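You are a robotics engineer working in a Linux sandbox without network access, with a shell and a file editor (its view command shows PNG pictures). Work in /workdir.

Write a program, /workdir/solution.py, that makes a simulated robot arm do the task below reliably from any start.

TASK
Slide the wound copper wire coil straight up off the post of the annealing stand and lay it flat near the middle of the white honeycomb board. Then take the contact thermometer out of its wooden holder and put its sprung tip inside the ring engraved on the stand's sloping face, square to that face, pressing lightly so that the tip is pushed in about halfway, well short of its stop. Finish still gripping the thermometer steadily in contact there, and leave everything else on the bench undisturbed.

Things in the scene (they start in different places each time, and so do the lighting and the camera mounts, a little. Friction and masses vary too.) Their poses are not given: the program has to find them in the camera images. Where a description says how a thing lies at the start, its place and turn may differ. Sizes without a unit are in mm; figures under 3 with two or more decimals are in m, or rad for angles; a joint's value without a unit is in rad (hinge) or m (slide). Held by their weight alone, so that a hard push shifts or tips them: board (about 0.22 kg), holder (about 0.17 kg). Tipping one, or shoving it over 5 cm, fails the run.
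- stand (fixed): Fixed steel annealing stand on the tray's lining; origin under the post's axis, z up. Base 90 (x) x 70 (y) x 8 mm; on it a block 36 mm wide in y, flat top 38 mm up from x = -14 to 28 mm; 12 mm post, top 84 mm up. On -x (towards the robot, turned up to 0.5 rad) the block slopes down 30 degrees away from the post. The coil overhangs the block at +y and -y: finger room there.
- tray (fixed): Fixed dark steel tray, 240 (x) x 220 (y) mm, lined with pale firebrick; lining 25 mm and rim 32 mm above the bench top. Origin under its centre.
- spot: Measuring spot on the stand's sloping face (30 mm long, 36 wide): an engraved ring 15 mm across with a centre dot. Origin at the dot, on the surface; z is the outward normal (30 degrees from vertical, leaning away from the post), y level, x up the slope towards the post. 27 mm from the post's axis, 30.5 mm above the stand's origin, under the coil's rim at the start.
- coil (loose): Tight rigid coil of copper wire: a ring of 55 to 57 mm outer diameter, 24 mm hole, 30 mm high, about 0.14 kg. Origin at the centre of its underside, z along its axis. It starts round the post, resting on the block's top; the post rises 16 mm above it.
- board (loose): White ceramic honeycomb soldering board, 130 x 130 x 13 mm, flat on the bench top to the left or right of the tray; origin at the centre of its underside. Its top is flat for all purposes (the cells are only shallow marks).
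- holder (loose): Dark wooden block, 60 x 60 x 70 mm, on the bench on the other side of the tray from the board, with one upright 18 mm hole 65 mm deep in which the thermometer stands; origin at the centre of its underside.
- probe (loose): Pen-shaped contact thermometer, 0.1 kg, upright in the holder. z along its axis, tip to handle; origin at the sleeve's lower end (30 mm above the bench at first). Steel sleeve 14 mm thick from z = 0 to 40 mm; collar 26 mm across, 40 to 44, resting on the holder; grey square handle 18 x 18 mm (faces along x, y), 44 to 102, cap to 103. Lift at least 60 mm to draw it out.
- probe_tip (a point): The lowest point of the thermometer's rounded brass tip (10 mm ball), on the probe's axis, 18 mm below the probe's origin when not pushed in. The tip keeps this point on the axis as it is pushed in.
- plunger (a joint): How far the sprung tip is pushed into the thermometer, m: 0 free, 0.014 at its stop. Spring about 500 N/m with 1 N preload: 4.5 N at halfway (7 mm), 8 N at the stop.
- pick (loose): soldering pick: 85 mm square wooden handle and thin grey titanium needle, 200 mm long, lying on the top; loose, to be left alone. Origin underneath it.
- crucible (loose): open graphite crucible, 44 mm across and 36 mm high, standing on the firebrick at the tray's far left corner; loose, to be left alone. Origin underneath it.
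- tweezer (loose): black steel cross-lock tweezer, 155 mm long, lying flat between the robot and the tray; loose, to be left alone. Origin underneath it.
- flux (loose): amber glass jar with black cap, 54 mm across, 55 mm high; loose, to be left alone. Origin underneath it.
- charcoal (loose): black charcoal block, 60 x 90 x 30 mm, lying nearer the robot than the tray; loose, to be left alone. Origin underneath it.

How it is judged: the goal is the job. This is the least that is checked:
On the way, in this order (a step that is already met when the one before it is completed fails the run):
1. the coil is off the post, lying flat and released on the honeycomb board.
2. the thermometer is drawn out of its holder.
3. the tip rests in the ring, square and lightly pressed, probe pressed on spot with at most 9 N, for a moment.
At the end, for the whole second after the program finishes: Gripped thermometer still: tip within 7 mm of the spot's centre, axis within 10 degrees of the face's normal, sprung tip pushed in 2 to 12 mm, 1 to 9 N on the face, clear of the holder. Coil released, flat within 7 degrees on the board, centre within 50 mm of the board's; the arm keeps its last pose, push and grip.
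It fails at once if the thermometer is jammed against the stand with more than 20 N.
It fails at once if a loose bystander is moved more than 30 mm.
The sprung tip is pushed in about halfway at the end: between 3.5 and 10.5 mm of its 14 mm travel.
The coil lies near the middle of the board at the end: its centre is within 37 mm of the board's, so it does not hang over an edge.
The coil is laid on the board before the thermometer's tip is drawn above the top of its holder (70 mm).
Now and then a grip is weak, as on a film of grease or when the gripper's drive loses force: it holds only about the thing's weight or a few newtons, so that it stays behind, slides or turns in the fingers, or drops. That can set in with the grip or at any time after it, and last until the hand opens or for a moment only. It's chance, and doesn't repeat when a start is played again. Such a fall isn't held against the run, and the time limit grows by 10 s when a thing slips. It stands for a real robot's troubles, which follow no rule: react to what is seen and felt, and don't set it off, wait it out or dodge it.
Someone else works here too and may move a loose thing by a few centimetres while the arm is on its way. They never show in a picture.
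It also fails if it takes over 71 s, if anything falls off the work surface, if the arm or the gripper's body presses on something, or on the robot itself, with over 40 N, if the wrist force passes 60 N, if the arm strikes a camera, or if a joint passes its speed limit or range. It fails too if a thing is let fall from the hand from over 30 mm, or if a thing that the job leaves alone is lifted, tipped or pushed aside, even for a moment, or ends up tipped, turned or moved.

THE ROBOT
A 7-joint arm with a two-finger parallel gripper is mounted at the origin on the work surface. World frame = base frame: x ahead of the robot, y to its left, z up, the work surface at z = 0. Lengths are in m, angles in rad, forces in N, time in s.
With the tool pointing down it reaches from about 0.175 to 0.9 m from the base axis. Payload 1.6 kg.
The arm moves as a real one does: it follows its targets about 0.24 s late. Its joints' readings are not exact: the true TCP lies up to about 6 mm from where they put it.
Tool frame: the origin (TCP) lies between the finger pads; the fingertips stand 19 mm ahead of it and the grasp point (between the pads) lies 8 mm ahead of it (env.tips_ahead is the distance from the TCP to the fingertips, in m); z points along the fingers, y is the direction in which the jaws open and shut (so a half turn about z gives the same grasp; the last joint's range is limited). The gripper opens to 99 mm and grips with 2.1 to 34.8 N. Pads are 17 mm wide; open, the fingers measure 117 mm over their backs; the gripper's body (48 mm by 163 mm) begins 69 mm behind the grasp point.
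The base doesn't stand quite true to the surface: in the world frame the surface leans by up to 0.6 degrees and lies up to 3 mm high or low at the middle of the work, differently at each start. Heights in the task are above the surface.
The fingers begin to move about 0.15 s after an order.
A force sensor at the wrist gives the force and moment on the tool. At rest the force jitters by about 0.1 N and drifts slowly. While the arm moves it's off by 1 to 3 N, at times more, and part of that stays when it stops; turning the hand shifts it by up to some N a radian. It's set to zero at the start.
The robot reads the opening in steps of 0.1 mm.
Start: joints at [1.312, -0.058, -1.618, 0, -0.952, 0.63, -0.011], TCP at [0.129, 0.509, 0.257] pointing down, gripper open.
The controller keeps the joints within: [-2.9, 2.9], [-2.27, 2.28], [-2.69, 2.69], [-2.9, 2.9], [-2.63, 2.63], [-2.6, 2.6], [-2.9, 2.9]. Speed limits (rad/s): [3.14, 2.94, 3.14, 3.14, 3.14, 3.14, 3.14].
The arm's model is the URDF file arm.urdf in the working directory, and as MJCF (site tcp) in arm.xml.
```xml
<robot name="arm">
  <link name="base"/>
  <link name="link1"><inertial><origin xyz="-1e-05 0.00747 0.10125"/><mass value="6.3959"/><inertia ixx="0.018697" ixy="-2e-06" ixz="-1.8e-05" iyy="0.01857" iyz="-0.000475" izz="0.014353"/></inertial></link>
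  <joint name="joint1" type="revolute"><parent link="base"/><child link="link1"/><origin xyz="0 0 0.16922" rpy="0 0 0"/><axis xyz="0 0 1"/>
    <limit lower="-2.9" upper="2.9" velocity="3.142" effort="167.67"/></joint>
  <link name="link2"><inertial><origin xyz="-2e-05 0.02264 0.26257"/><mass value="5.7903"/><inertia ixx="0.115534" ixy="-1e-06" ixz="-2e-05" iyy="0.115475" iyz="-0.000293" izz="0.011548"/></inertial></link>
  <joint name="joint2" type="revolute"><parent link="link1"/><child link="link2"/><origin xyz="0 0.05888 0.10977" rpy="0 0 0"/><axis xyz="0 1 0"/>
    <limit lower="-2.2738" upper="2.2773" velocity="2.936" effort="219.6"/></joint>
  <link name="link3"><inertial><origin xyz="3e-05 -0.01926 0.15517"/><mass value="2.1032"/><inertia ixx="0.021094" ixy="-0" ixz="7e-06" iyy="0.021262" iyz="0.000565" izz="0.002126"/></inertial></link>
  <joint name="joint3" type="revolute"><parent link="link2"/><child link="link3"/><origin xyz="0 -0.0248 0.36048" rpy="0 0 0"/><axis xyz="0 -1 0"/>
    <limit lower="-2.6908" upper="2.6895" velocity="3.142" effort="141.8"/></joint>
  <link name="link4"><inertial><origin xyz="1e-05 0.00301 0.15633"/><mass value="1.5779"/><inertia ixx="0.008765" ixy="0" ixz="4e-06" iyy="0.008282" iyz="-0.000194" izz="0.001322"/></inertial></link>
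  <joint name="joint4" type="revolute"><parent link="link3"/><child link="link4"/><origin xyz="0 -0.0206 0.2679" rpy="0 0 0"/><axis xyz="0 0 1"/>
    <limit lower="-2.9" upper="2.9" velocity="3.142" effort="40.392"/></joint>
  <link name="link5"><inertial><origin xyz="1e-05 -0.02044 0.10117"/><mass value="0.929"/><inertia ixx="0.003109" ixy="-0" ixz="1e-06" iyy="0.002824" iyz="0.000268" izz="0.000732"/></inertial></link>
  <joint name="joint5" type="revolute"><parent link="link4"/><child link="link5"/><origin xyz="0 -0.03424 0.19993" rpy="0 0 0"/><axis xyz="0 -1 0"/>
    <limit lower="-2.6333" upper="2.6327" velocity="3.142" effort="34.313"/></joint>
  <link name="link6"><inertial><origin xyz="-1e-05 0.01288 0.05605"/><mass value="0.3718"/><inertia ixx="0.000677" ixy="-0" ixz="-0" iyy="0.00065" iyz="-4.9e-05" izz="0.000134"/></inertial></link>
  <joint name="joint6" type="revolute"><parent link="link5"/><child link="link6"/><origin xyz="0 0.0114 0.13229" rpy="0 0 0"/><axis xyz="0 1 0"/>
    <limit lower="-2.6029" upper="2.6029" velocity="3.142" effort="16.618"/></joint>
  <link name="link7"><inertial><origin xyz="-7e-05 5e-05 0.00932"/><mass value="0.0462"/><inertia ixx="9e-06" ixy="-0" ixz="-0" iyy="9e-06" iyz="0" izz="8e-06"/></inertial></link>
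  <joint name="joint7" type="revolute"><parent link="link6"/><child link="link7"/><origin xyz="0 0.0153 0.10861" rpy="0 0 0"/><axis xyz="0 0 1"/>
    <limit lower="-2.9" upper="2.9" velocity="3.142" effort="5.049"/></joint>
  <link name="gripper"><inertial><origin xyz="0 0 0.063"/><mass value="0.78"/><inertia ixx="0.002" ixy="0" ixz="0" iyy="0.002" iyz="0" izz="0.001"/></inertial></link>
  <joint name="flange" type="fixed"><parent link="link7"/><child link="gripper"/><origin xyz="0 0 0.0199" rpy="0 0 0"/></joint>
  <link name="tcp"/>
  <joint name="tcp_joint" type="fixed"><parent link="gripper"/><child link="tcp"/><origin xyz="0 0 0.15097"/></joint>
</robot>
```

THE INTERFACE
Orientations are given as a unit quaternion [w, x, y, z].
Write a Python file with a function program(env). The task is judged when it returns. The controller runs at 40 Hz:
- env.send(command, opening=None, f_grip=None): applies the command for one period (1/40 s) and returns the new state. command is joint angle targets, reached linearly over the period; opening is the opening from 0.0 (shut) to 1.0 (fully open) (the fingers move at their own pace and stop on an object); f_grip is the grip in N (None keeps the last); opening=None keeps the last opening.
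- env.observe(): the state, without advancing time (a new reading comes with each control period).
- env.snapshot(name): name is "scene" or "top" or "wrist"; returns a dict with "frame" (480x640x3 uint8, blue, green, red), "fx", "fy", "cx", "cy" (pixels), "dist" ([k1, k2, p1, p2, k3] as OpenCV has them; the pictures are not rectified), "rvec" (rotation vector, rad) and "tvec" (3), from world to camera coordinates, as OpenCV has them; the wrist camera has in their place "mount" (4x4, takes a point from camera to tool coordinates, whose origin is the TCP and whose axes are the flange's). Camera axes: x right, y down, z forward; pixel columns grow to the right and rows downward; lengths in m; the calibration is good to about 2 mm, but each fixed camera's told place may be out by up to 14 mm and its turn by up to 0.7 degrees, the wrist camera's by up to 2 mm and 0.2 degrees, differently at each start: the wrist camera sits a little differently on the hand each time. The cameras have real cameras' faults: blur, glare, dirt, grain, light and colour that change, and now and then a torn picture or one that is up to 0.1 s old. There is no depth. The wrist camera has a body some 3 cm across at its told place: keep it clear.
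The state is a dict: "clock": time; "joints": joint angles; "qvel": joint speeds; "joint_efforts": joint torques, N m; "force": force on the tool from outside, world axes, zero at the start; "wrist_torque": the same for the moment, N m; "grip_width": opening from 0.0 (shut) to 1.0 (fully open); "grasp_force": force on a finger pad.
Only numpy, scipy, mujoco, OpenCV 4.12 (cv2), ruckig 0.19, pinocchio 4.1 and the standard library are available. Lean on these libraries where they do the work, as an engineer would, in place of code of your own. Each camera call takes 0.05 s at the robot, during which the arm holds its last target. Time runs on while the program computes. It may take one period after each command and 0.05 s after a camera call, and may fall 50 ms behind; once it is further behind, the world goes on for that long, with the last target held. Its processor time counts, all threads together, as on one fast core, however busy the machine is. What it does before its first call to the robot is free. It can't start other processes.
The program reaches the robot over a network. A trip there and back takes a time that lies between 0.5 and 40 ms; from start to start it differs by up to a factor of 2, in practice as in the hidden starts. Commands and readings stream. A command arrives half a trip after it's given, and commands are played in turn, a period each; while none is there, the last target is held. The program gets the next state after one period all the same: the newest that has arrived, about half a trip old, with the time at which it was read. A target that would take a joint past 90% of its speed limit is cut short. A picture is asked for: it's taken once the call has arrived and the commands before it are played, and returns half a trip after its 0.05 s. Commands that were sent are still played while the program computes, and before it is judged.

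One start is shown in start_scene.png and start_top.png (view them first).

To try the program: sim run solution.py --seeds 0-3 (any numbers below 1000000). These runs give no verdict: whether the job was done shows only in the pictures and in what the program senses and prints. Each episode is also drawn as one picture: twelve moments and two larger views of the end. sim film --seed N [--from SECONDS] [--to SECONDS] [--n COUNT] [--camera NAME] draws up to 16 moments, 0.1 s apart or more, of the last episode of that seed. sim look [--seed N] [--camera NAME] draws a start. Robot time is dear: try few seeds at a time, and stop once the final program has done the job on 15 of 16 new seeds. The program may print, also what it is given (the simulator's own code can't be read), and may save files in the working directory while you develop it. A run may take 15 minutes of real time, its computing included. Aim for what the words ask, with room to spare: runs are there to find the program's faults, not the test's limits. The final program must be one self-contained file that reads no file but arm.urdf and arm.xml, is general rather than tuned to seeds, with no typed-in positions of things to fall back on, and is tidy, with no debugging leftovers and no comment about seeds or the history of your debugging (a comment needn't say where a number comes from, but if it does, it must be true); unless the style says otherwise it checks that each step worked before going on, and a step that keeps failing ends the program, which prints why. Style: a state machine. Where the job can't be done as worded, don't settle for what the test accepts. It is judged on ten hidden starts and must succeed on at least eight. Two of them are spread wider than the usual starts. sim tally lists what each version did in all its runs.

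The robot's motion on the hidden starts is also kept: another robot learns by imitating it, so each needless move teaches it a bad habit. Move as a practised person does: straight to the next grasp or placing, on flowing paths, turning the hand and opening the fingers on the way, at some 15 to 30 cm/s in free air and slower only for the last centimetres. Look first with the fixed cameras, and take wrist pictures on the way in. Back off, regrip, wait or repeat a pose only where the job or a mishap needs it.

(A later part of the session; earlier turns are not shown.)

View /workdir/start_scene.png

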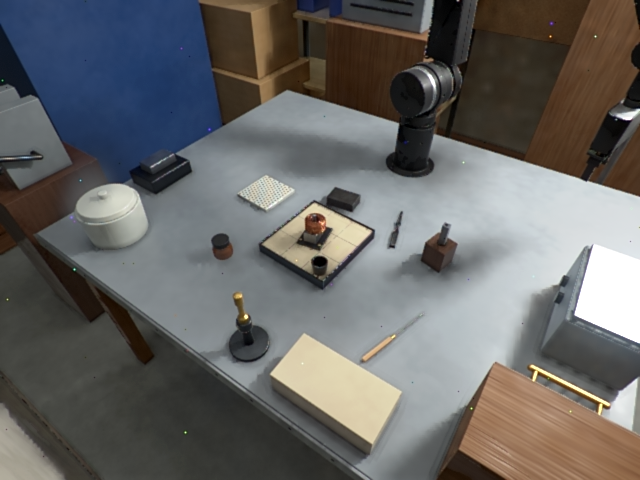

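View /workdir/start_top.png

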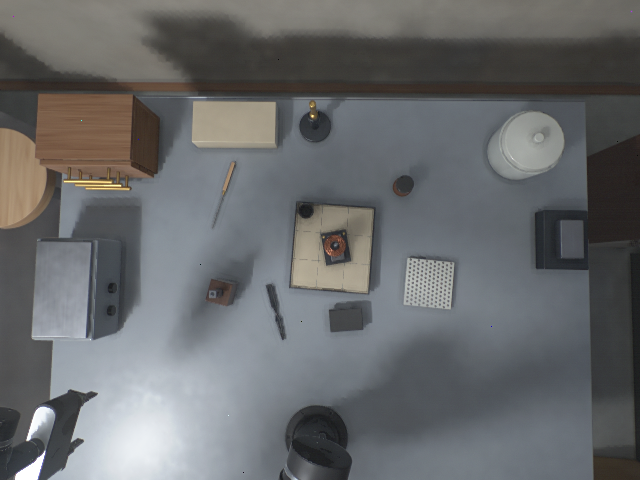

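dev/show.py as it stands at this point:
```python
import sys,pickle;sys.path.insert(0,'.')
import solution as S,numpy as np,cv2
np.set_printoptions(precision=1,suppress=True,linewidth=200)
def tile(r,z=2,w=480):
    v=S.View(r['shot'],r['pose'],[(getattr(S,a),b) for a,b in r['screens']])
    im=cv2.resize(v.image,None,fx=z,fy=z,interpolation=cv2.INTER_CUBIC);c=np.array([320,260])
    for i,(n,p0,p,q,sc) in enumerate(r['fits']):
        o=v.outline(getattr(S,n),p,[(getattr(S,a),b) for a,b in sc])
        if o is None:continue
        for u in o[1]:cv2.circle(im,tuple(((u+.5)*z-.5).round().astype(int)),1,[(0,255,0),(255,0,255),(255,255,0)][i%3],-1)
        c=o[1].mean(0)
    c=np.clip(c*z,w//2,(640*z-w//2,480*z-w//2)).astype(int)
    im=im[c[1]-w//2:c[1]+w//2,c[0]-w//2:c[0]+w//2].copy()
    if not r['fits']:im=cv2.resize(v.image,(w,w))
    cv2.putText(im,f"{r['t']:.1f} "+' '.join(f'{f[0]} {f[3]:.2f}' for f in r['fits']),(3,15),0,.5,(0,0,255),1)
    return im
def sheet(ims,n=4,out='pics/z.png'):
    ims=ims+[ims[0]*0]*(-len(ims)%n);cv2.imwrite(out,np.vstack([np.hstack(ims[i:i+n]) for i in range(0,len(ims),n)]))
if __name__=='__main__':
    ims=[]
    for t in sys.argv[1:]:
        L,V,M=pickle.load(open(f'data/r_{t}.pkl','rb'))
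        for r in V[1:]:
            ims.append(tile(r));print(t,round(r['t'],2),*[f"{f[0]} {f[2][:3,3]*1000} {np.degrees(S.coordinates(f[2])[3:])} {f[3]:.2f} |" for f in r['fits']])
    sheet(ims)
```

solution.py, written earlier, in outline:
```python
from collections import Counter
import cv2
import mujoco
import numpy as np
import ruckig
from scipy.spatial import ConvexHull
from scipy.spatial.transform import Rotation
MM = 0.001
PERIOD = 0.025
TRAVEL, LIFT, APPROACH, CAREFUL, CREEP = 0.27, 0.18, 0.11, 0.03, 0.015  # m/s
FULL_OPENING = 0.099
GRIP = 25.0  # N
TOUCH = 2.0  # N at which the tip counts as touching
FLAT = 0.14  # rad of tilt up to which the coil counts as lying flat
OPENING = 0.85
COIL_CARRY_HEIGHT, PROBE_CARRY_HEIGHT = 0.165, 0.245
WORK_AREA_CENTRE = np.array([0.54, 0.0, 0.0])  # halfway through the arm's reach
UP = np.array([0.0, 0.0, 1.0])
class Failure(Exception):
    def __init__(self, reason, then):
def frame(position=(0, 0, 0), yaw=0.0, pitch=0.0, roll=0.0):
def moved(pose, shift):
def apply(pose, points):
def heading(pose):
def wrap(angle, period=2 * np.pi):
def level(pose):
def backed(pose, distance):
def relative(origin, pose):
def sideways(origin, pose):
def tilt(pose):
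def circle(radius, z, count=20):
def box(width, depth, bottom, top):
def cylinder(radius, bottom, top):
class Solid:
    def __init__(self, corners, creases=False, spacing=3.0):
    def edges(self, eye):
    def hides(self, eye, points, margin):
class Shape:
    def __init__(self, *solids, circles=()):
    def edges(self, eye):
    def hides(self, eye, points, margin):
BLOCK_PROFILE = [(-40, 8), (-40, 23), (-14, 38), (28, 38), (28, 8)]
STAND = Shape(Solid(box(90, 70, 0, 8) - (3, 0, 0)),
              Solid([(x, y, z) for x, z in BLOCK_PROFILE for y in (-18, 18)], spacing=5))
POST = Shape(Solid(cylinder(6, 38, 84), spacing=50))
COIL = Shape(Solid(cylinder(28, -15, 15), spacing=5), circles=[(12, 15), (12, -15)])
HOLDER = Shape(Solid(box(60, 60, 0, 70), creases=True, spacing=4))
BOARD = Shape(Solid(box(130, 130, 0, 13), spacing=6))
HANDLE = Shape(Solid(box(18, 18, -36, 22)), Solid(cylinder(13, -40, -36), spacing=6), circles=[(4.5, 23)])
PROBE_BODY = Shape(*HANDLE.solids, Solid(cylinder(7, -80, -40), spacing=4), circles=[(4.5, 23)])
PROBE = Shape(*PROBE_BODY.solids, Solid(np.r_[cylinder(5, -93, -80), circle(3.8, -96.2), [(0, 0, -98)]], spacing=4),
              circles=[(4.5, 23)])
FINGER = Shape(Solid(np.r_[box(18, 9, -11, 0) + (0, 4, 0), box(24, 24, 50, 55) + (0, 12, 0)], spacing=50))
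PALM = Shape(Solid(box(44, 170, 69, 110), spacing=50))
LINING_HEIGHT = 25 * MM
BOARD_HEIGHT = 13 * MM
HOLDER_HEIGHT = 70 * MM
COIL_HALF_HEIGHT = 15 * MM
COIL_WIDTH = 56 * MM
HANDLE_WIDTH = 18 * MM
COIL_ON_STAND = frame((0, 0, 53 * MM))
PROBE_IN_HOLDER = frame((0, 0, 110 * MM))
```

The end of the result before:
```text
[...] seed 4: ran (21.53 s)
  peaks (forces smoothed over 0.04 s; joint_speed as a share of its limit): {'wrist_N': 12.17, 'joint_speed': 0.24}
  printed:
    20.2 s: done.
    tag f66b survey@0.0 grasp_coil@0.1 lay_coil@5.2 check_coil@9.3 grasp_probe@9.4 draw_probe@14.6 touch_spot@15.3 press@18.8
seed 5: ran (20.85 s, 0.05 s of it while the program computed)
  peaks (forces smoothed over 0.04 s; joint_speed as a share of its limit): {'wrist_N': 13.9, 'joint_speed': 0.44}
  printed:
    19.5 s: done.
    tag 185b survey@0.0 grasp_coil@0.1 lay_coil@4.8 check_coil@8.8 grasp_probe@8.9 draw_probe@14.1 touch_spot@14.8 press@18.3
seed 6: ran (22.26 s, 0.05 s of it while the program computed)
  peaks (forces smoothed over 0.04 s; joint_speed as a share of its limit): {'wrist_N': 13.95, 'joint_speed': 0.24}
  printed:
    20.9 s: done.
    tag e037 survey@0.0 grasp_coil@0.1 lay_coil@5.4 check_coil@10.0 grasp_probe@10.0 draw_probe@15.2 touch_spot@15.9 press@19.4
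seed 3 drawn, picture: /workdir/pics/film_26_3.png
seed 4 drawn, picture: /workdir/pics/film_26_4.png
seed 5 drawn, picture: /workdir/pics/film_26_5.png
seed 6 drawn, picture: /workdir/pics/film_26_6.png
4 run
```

```bash
cd /workdir; python - <<'E'
s=open('dev/t4.py').read()
a=s.index('ims=[]');b=s.index('def plot')
s=s[:a]+s[b:]
s=s.replace("    return im\n","    Q=np.array([l[0] for l in L]);d=np.abs(np.diff(Q,axis=0))/.025;i=np.unravel_index(d.argmax(),d.shape);print(t,'max cmd speed',d.max().round(2),T[i[0]],i[1],'qvel',max((np.abs(l[2]['qvel']).max().round(2),l[2]['clock']) for l in L))\n    return im\n")
open('dev/plot.py','w').write(s)
E
python dev/plot.py 9b35 185b e037; cp pics/z.png pics/p.png; python dev/show.py 9b35 e037
```

View /workdir/pics/p.png

View /workdir/pics/z.png

```text
9b35 max cmd speed 2.15 17.1 6 qvel (np.float64(2.01), 17.325)
185b max cmd speed 1.43 16.1833 6 qvel (np.float64(1.37), 16.4083)
e037 max cmd speed 0.74 16.3667 1 qvel (np.float64(0.71), 16.8417)
9b35 3.15 COIL [536.8 -59.9  78.1] [-0.6 -0.  -0. ] 0.68 | STAND [536.3 -58.   23.7] [23.1 -0.  -0. ] 0.85 |
9b35 3.73 COIL [537.2 -60.1  77.6] [ 1.  0. -0.] 0.62 | STAND [536.3 -58.2  22.2] [23.5 -0.  -0. ] 0.77 |
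9b35 7.29 COIL [ 496.7 -328.6  144.5] [23.3  0.7  0.1] 0.45 | COIL [ 495.6 -329.3  140.6] [23.3  0.2  0.1] 0.68 | COIL [ 497.6 -328.7  143.3] [23.3  8.4  0.1] 0.50 | COIL [ 495.  -329.7  141. ] [23.3 -8.6  0.1] 0.61 |
9b35 7.8 COIL [ 488.5 -349.6  107.8] [23.5  0.5  0. ] 0.45 | COIL [ 487.3 -350.5  103.8] [23.5  0.   0. ] 0.63 | COIL [ 474.2 -355.7  124.4] [ 23.5 -51.5   0. ] 0.12 | COIL [ 489.2 -349.7  106.6] [23.5  7.9  0. ] 0.61 |
9b35 9.6 COIL [ 481.  -334.6   25.9] [23.9  2.4 -0.6] 0.45 |
9b35 12.71 HOLDER [458.6 238.8  -3. ] [ 0.1 -0.   0. ] 0.57 | HANDLE [457.6 239.4 107. ] [-0.1 -0.  -0. ] 0.40 | HANDLE [457.8 240.6 107. ] [-21.6  -0.    0. ] 0.62 | HANDLE [458.5 241.5 107. ] [-29.1   0.    0. ] 0.49 |
9b35 13.47 HOLDER [457.4 241.2  -2.7] [ 2.7  0.  -0. ] 0.71 | HANDLE [457.3 241.6 107.3] [ 1.9 -0.   0. ] 0.44 | HANDLE [457.  241.7 107.3] [-11.5  -0.    0. ] 0.54 | HANDLE [457.1 241.7 107.3] [-19.2  -0.    0. ] 0.57 |
9b35 17.5 PROBE [420.7 -75.9 228.7] [ 19.3 -27.1   0.5] 0.52 | STAND [534.6 -58.   19.1] [23.  0. -0.] 0.79 |
9b35 18.03 PROBE [ 433. -101.  195.] [ 23.1 -30.6   0.1] 0.52 | STAND [535.4 -57.   18.3] [23.3  0.  -0. ] 0.80 |
9b35 20.39 PROBE_BODY [468.5 -85.4 129.1] [ 23.4 -29.1  -0.1] 0.42 | PROBE_BODY [468.2 -85.8 125.9] [ 23.4 -29.9  -0. ] 0.41 | PROBE_BODY [469.1 -85.8 136.1] [ 23.3 -27.2   0. ] 0.40 | STAND [534.7 -56.8  18. ] [23.3  0.  -0. ] 0.85 |
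e037 3.37 COIL [ 602.3 -103.3   76.6] [-0.9  0.   0. ] 0.51 | STAND [ 600.8 -107.9   27.8] [-12.   0.  -0.] 0.73 |
e037 3.94 COIL [ 602.7 -103.3   77. ] [-0.2  0.  -0. ] 0.53 | STAND [ 599.6 -107.3   25.4] [-11.8  -0.    0. ] 0.86 |
e037 7.59 COIL [ 456.3 -358.8  150.6] [-11.9   0.    0. ] 0.68 |
e037 8.12 COIL [ 443.8 -383.7  114.3] [-11.8   0.5  -0. ] 0.72 |
e037 9.97 COIL [ 445.8 -379.    29. ] [-12.6  -0.7   0.4] 0.47 |
e037 13.04 HOLDER [530.3 181.3   2.9] [-5.1  0.   0. ] 0.62 | HANDLE [530.5 181.2 112.9] [-4.7 -0.  -0. ] 0.54 |
e037 13.59 HOLDER [530.4 181.7   4.4] [-6.1  0.  -0. ] 0.67 | HANDLE [531.  182.2 114.4] [-5.6  0.  -0. ] 0.49 | HANDLE [531.3 181.6 114.5] [ 8.3  0.  -0. ] 0.59 | HANDLE [531.2 181.8 114.4] [ 1.2  0.  -0. ] 0.50 |
e037 17.27 PROBE [480.8 -47.8 233.7] [ -9.2 -25.2   0.1] 0.59 | STAND [ 601.  -107.9   26.6] [-12.5  -0.   -0. ] 0.72 |
e037 17.79 PROBE [493.  -83.8 200.2] [-12.4 -29.    0.2] 0.54 | STAND [ 600.9 -107.1   25.7] [-11.8   0.   -0. ] 0.80 |
e037 20.55 PROBE_BODY [529.4 -91.9 136.1] [-11.9 -30.2   0.1] 0.61 | STAND [ 600.1 -105.6   26.2] [-11.7   0.   -0. ] 0.83 |
```

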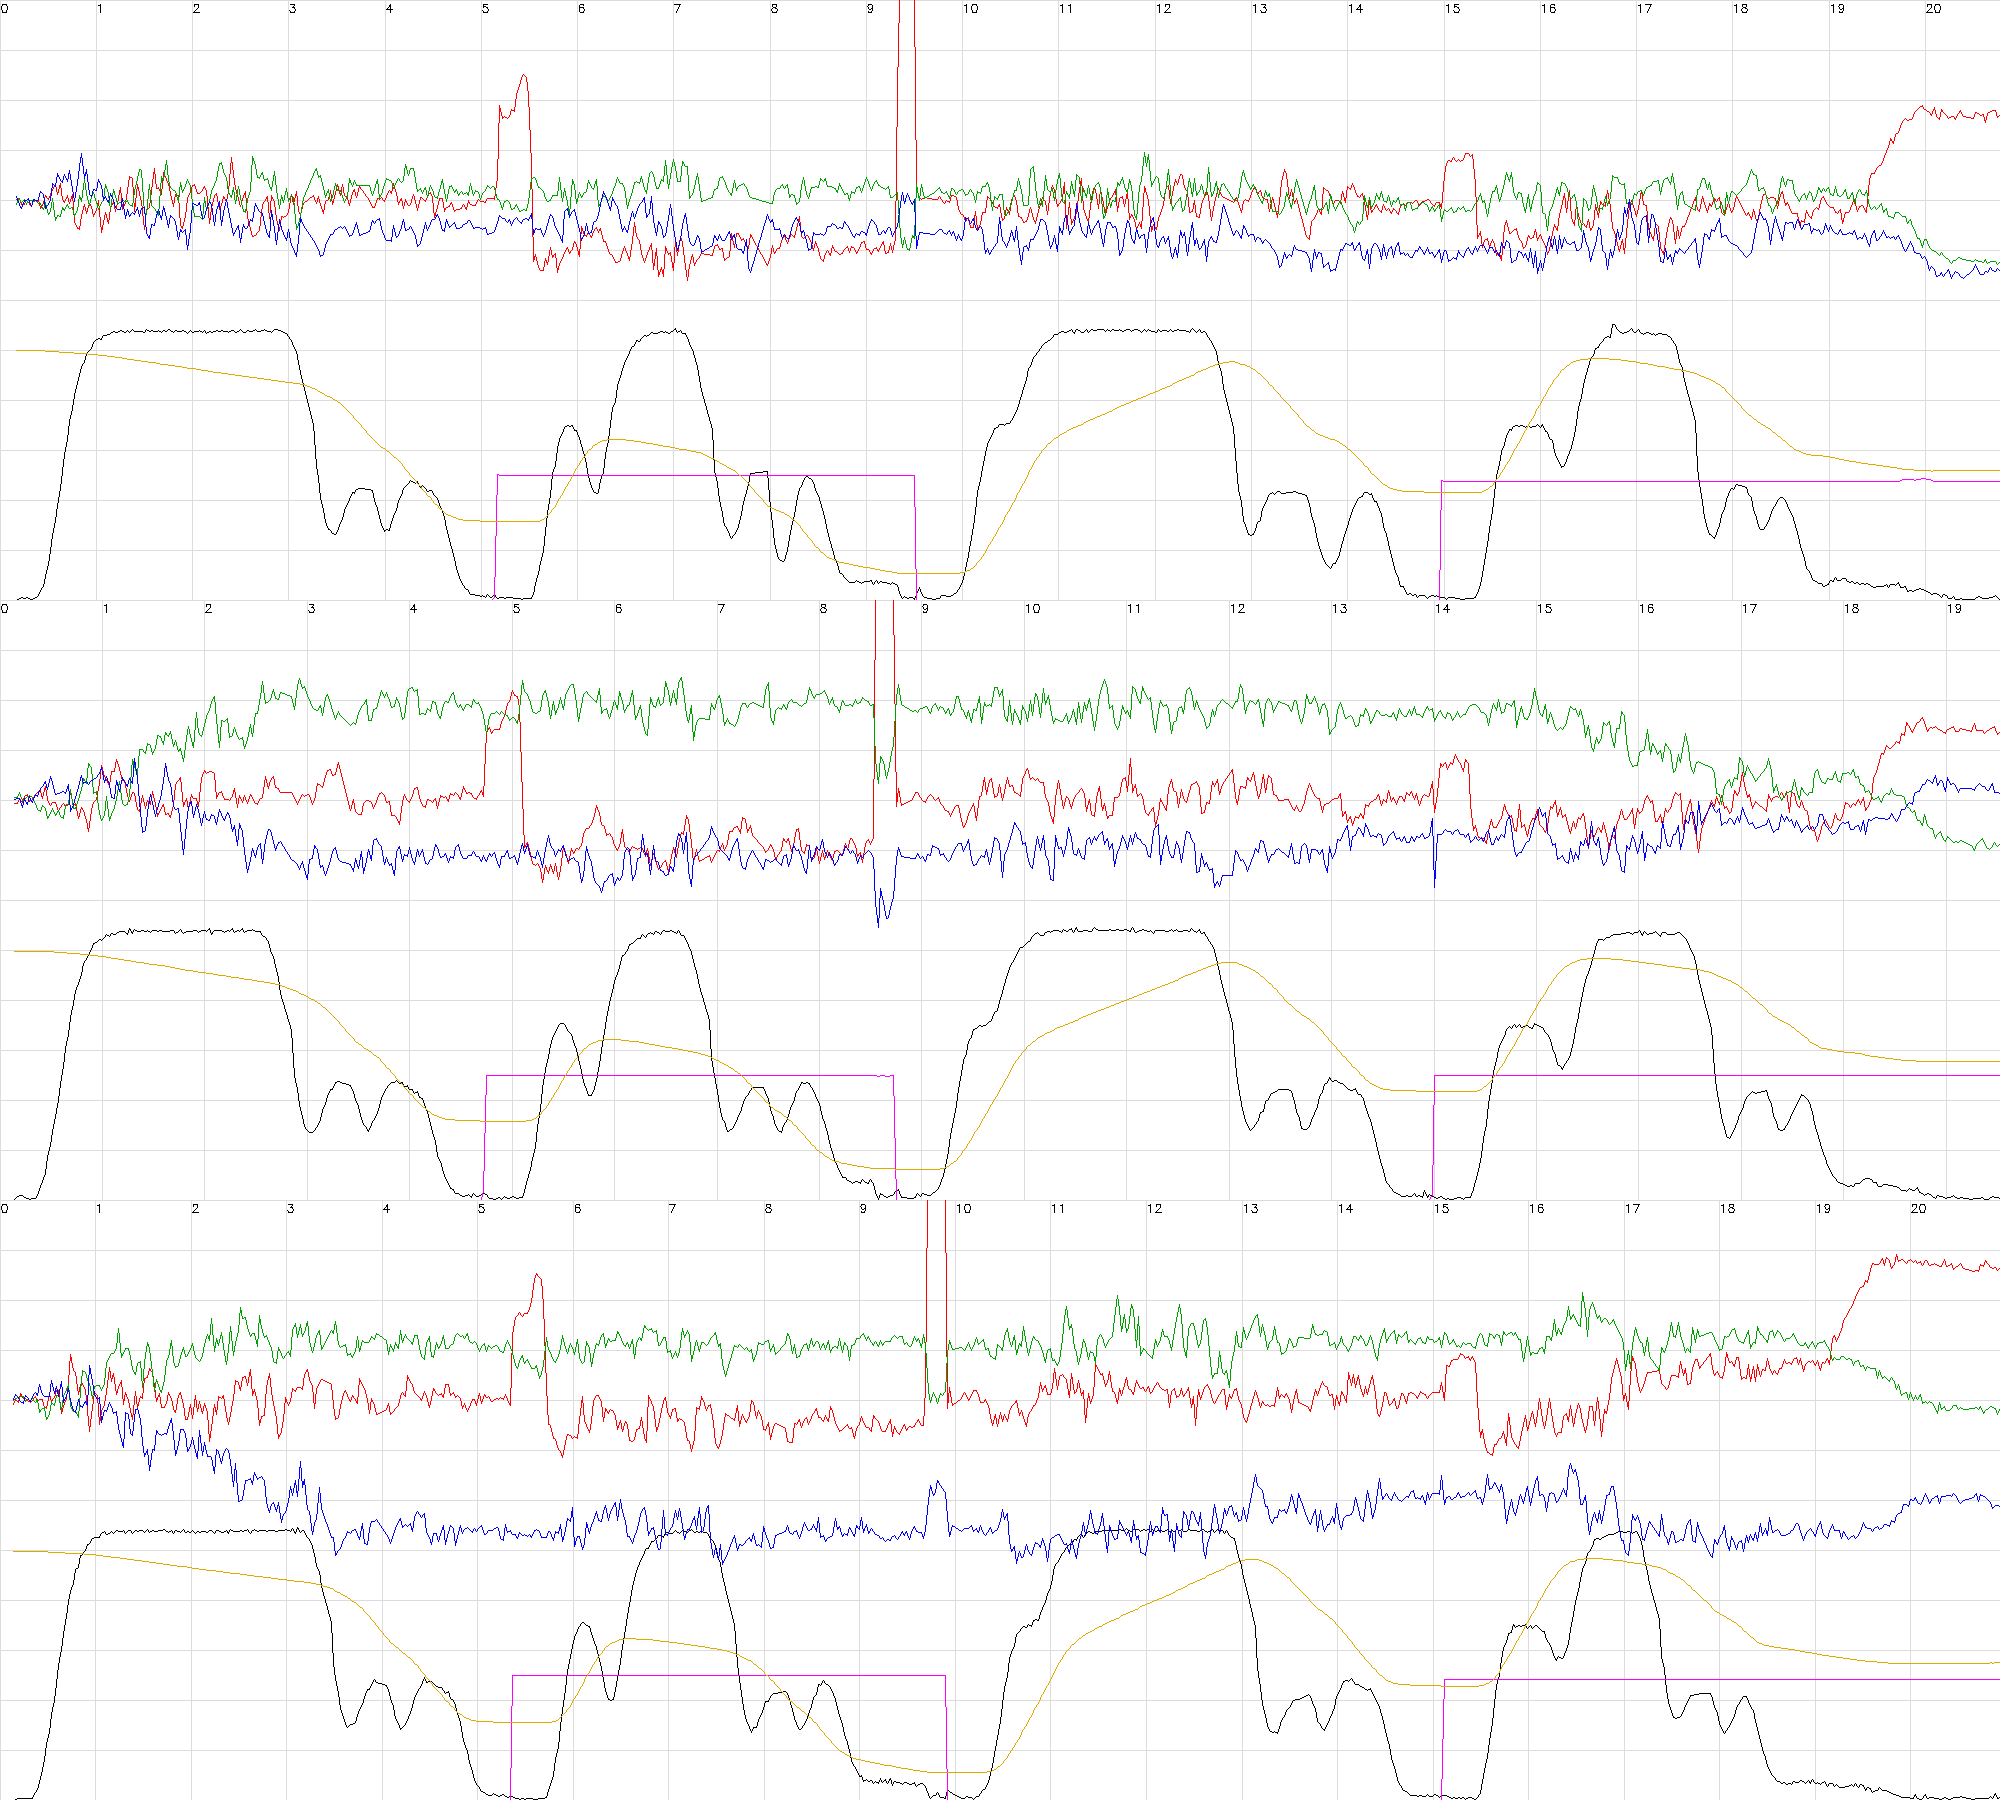

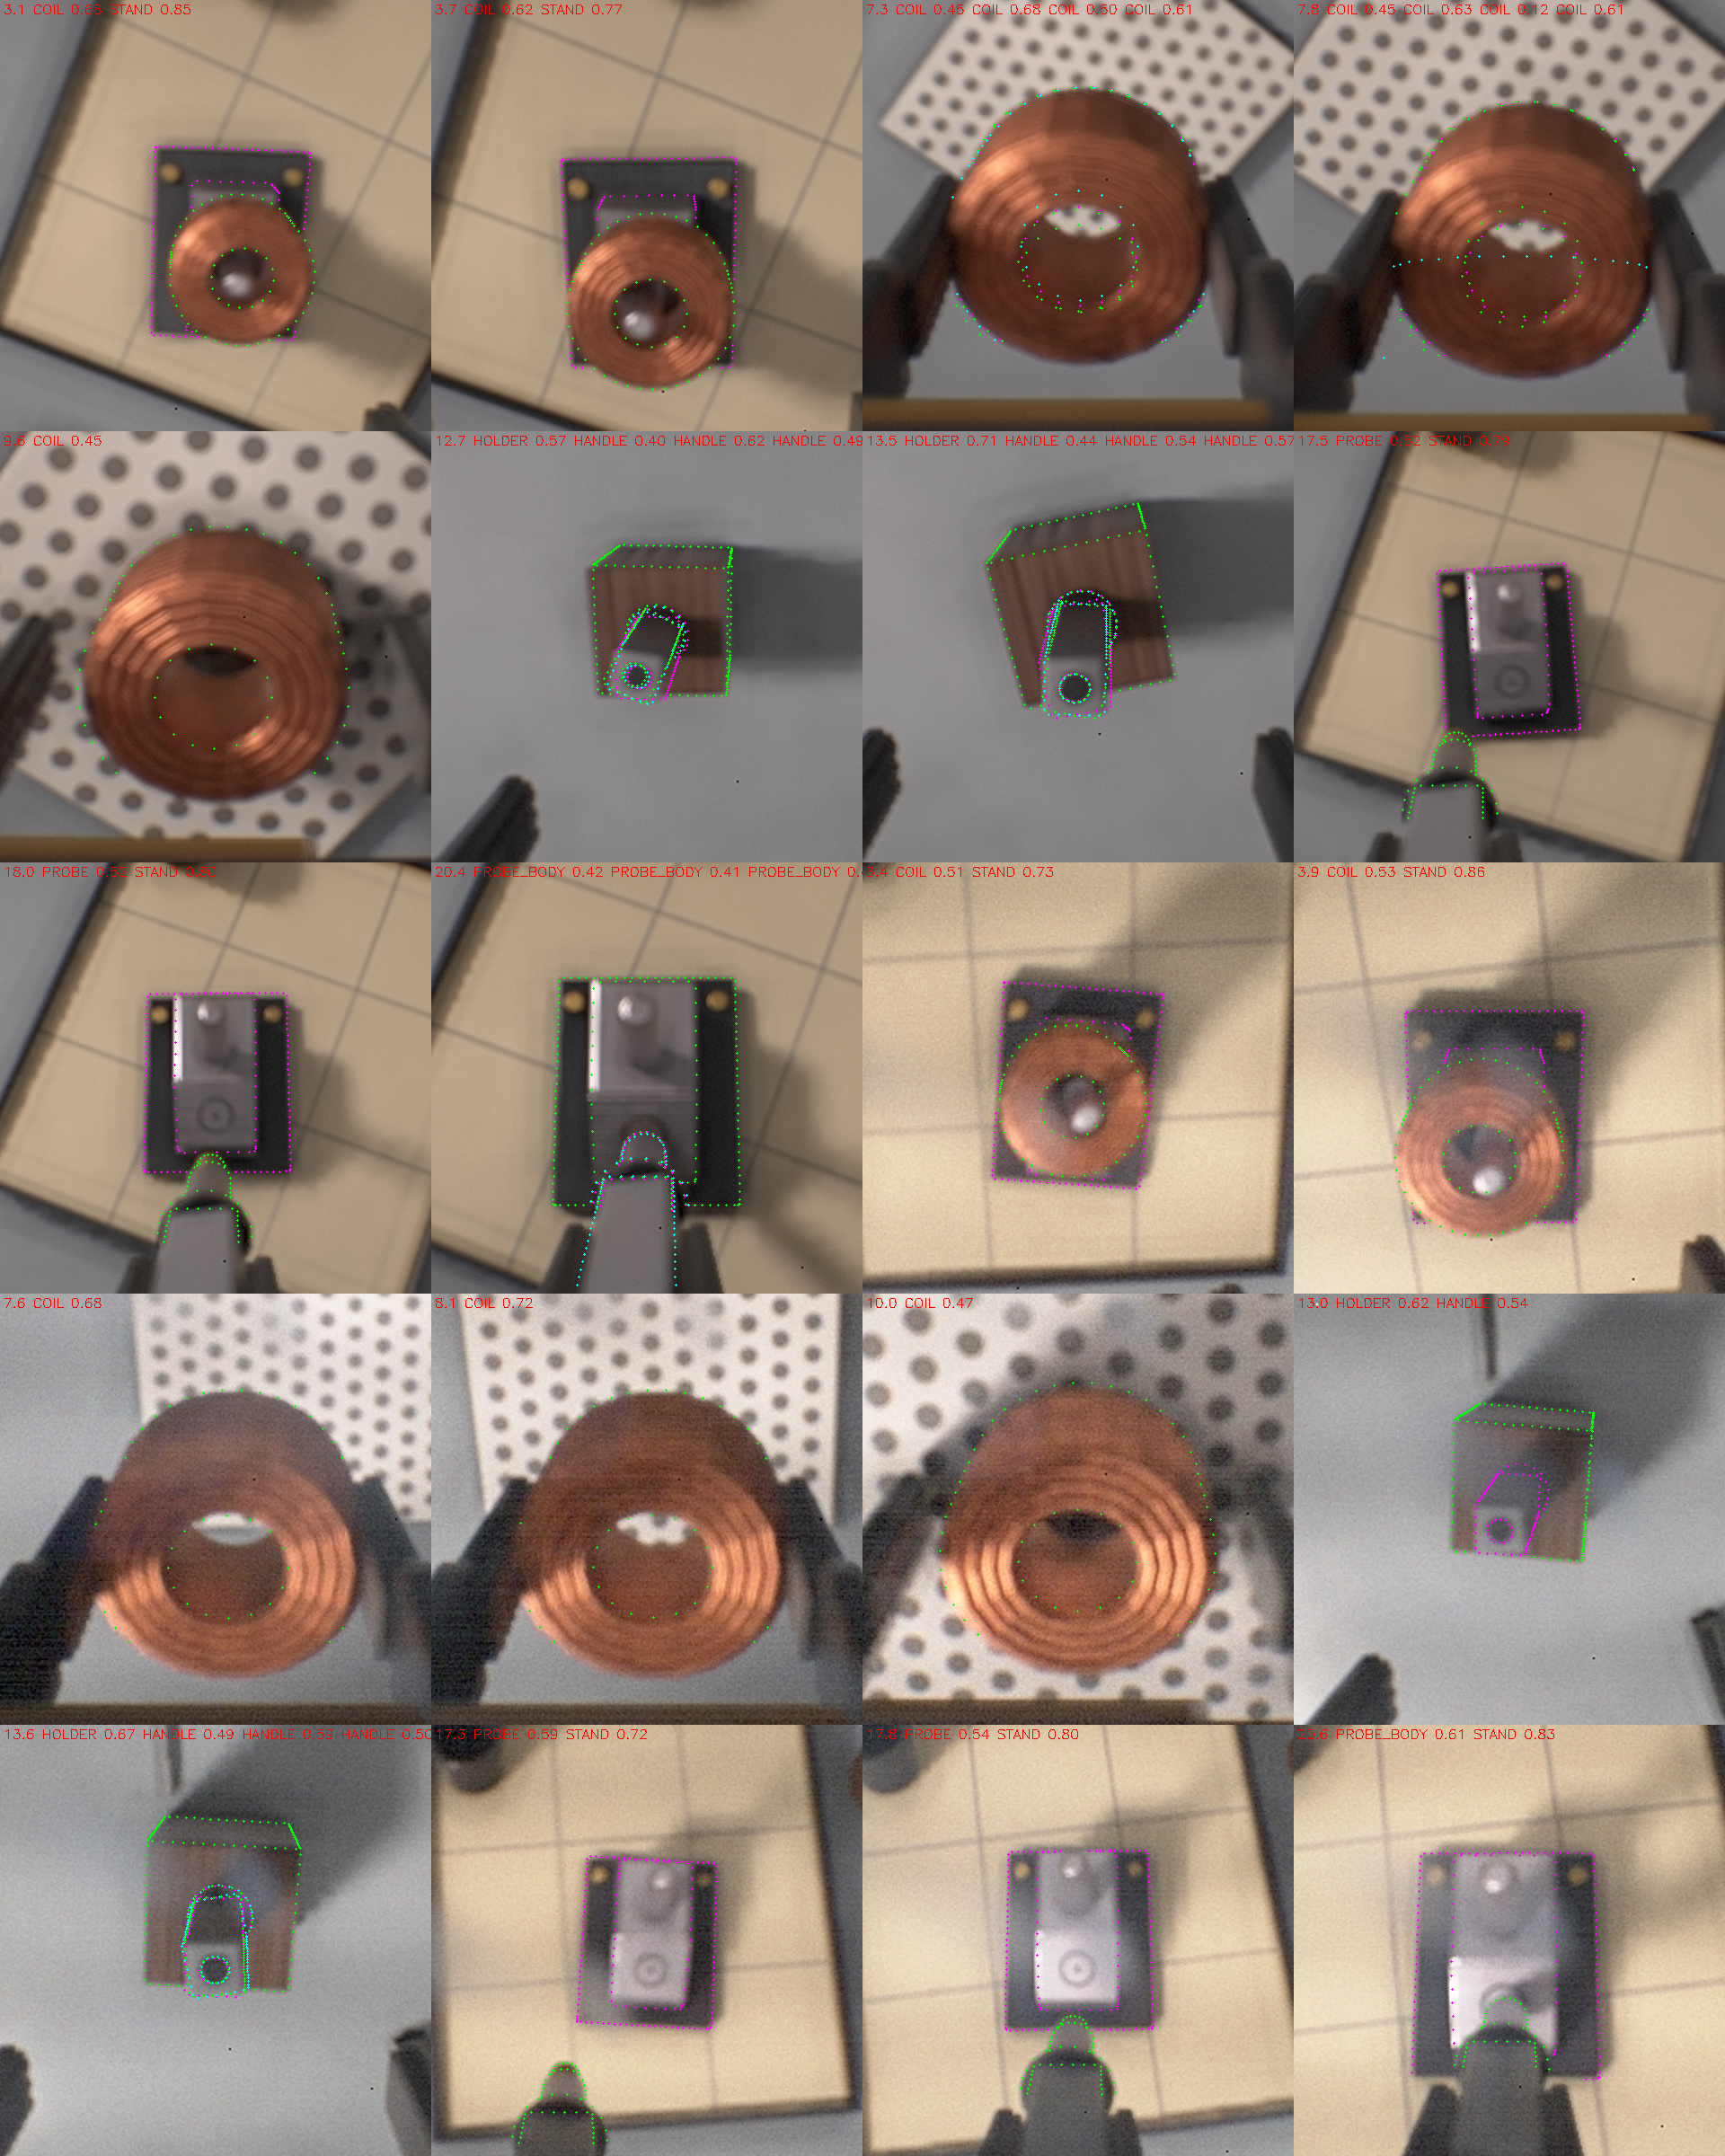

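```bash
cd /workdir; cat > dev/t5.py <<'E'
import sys,pickle,glob;sys.path.insert(0,'.');sys.path.insert(0,'dev')
import solution as S,numpy as np,cv2
from show import sheet
np.set_printoptions(precision=2,suppress=True,linewidth=200)
ims=[];i2=[]
for f in sorted(glob.glob('data/r_*.pkl')):
    L,V,M=pickle.load(open(f,'rb'))
    r=[r for r in V if r['state']=='grasp_probe'][-1];ims.append(cv2.resize(r['shot']['frame'][190:330,240:380],None,fx=3.5,fy=3.5,interpolation=cv2.INTER_CUBIC))
    r=[r for r in V if r['state'] in('press','touch_spot')][0];i2.append(cv2.resize(r['shot']['frame'][215:411,212:408],None,fx=2.5,fy=2.5,interpolation=cv2.INTER_CUBIC))
sheet([np.uint8(np.clip(i*(130/i.mean()),0,255)) for i in ims+ims[:1]+i2])
L,V,M=pickle.load(open('data/r_9b35.pkl','rb'))
for l in L:
    if 15.8<l[2]['clock']<18.5 and np.random.rand()<.2:print(round(l[2]['clock'],2),l[0])
E
python dev/t5.py
```

View /workdir/pics/z.png

```text
15.88 [ 0.47 -0.07 -1.69 -0.   -0.91  0.61  0.81]
15.95 [ 0.47 -0.08 -1.68 -0.   -0.92  0.62  0.8 ]
16.05 [ 0.46 -0.11 -1.68 -0.01 -0.93  0.62  0.77]
16.12 [ 0.45 -0.14 -1.71 -0.02 -0.94  0.61  0.74]
16.2 [ 0.44 -0.18 -1.75 -0.04 -0.94  0.58  0.68]
16.32 [ 0.39 -0.26 -1.82 -0.06 -0.95  0.54  0.57]
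16.4 [ 0.36 -0.32 -1.87 -0.07 -0.95  0.51  0.5 ]
16.45 [ 0.34 -0.35 -1.9  -0.07 -0.95  0.5   0.45]
16.73 [ 0.15 -0.54 -2.05 -0.03 -0.95  0.41  0.1 ]
16.75 [ 0.12 -0.55 -2.06 -0.02 -0.95  0.4   0.06]
16.8 [ 0.07 -0.59 -2.09  0.01 -0.95  0.39 -0.02]
16.95 [-0.1  -0.66 -2.15  0.1  -0.94  0.37 -0.29]
16.98 [-0.14 -0.67 -2.16  0.12 -0.94  0.37 -0.34]
17.02 [-0.21 -0.69 -2.17  0.16 -0.94  0.37 -0.44]
17.05 [-0.24 -0.7  -2.18  0.19 -0.94  0.37 -0.5 ]
17.2 [-0.46 -0.71 -2.21  0.33 -0.92  0.4  -0.81]
17.23 [-0.5  -0.71 -2.22  0.35 -0.91  0.41 -0.86]
17.3 [-0.58 -0.7  -2.22  0.4  -0.9   0.43 -0.98]
17.63 [-0.66 -0.66 -2.24  0.47 -0.86  0.45 -1.14]
17.83 [-0.62 -0.63 -2.27  0.46 -0.83  0.42 -1.11]
18.14 [-0.58 -0.58 -2.28  0.46 -0.78  0.39 -1.1 ]
18.19 [-0.58 -0.57 -2.29  0.46 -0.77  0.39 -1.1 ]
18.22 [-0.57 -0.57 -2.29  0.46 -0.77  0.38 -1.1 ]
```

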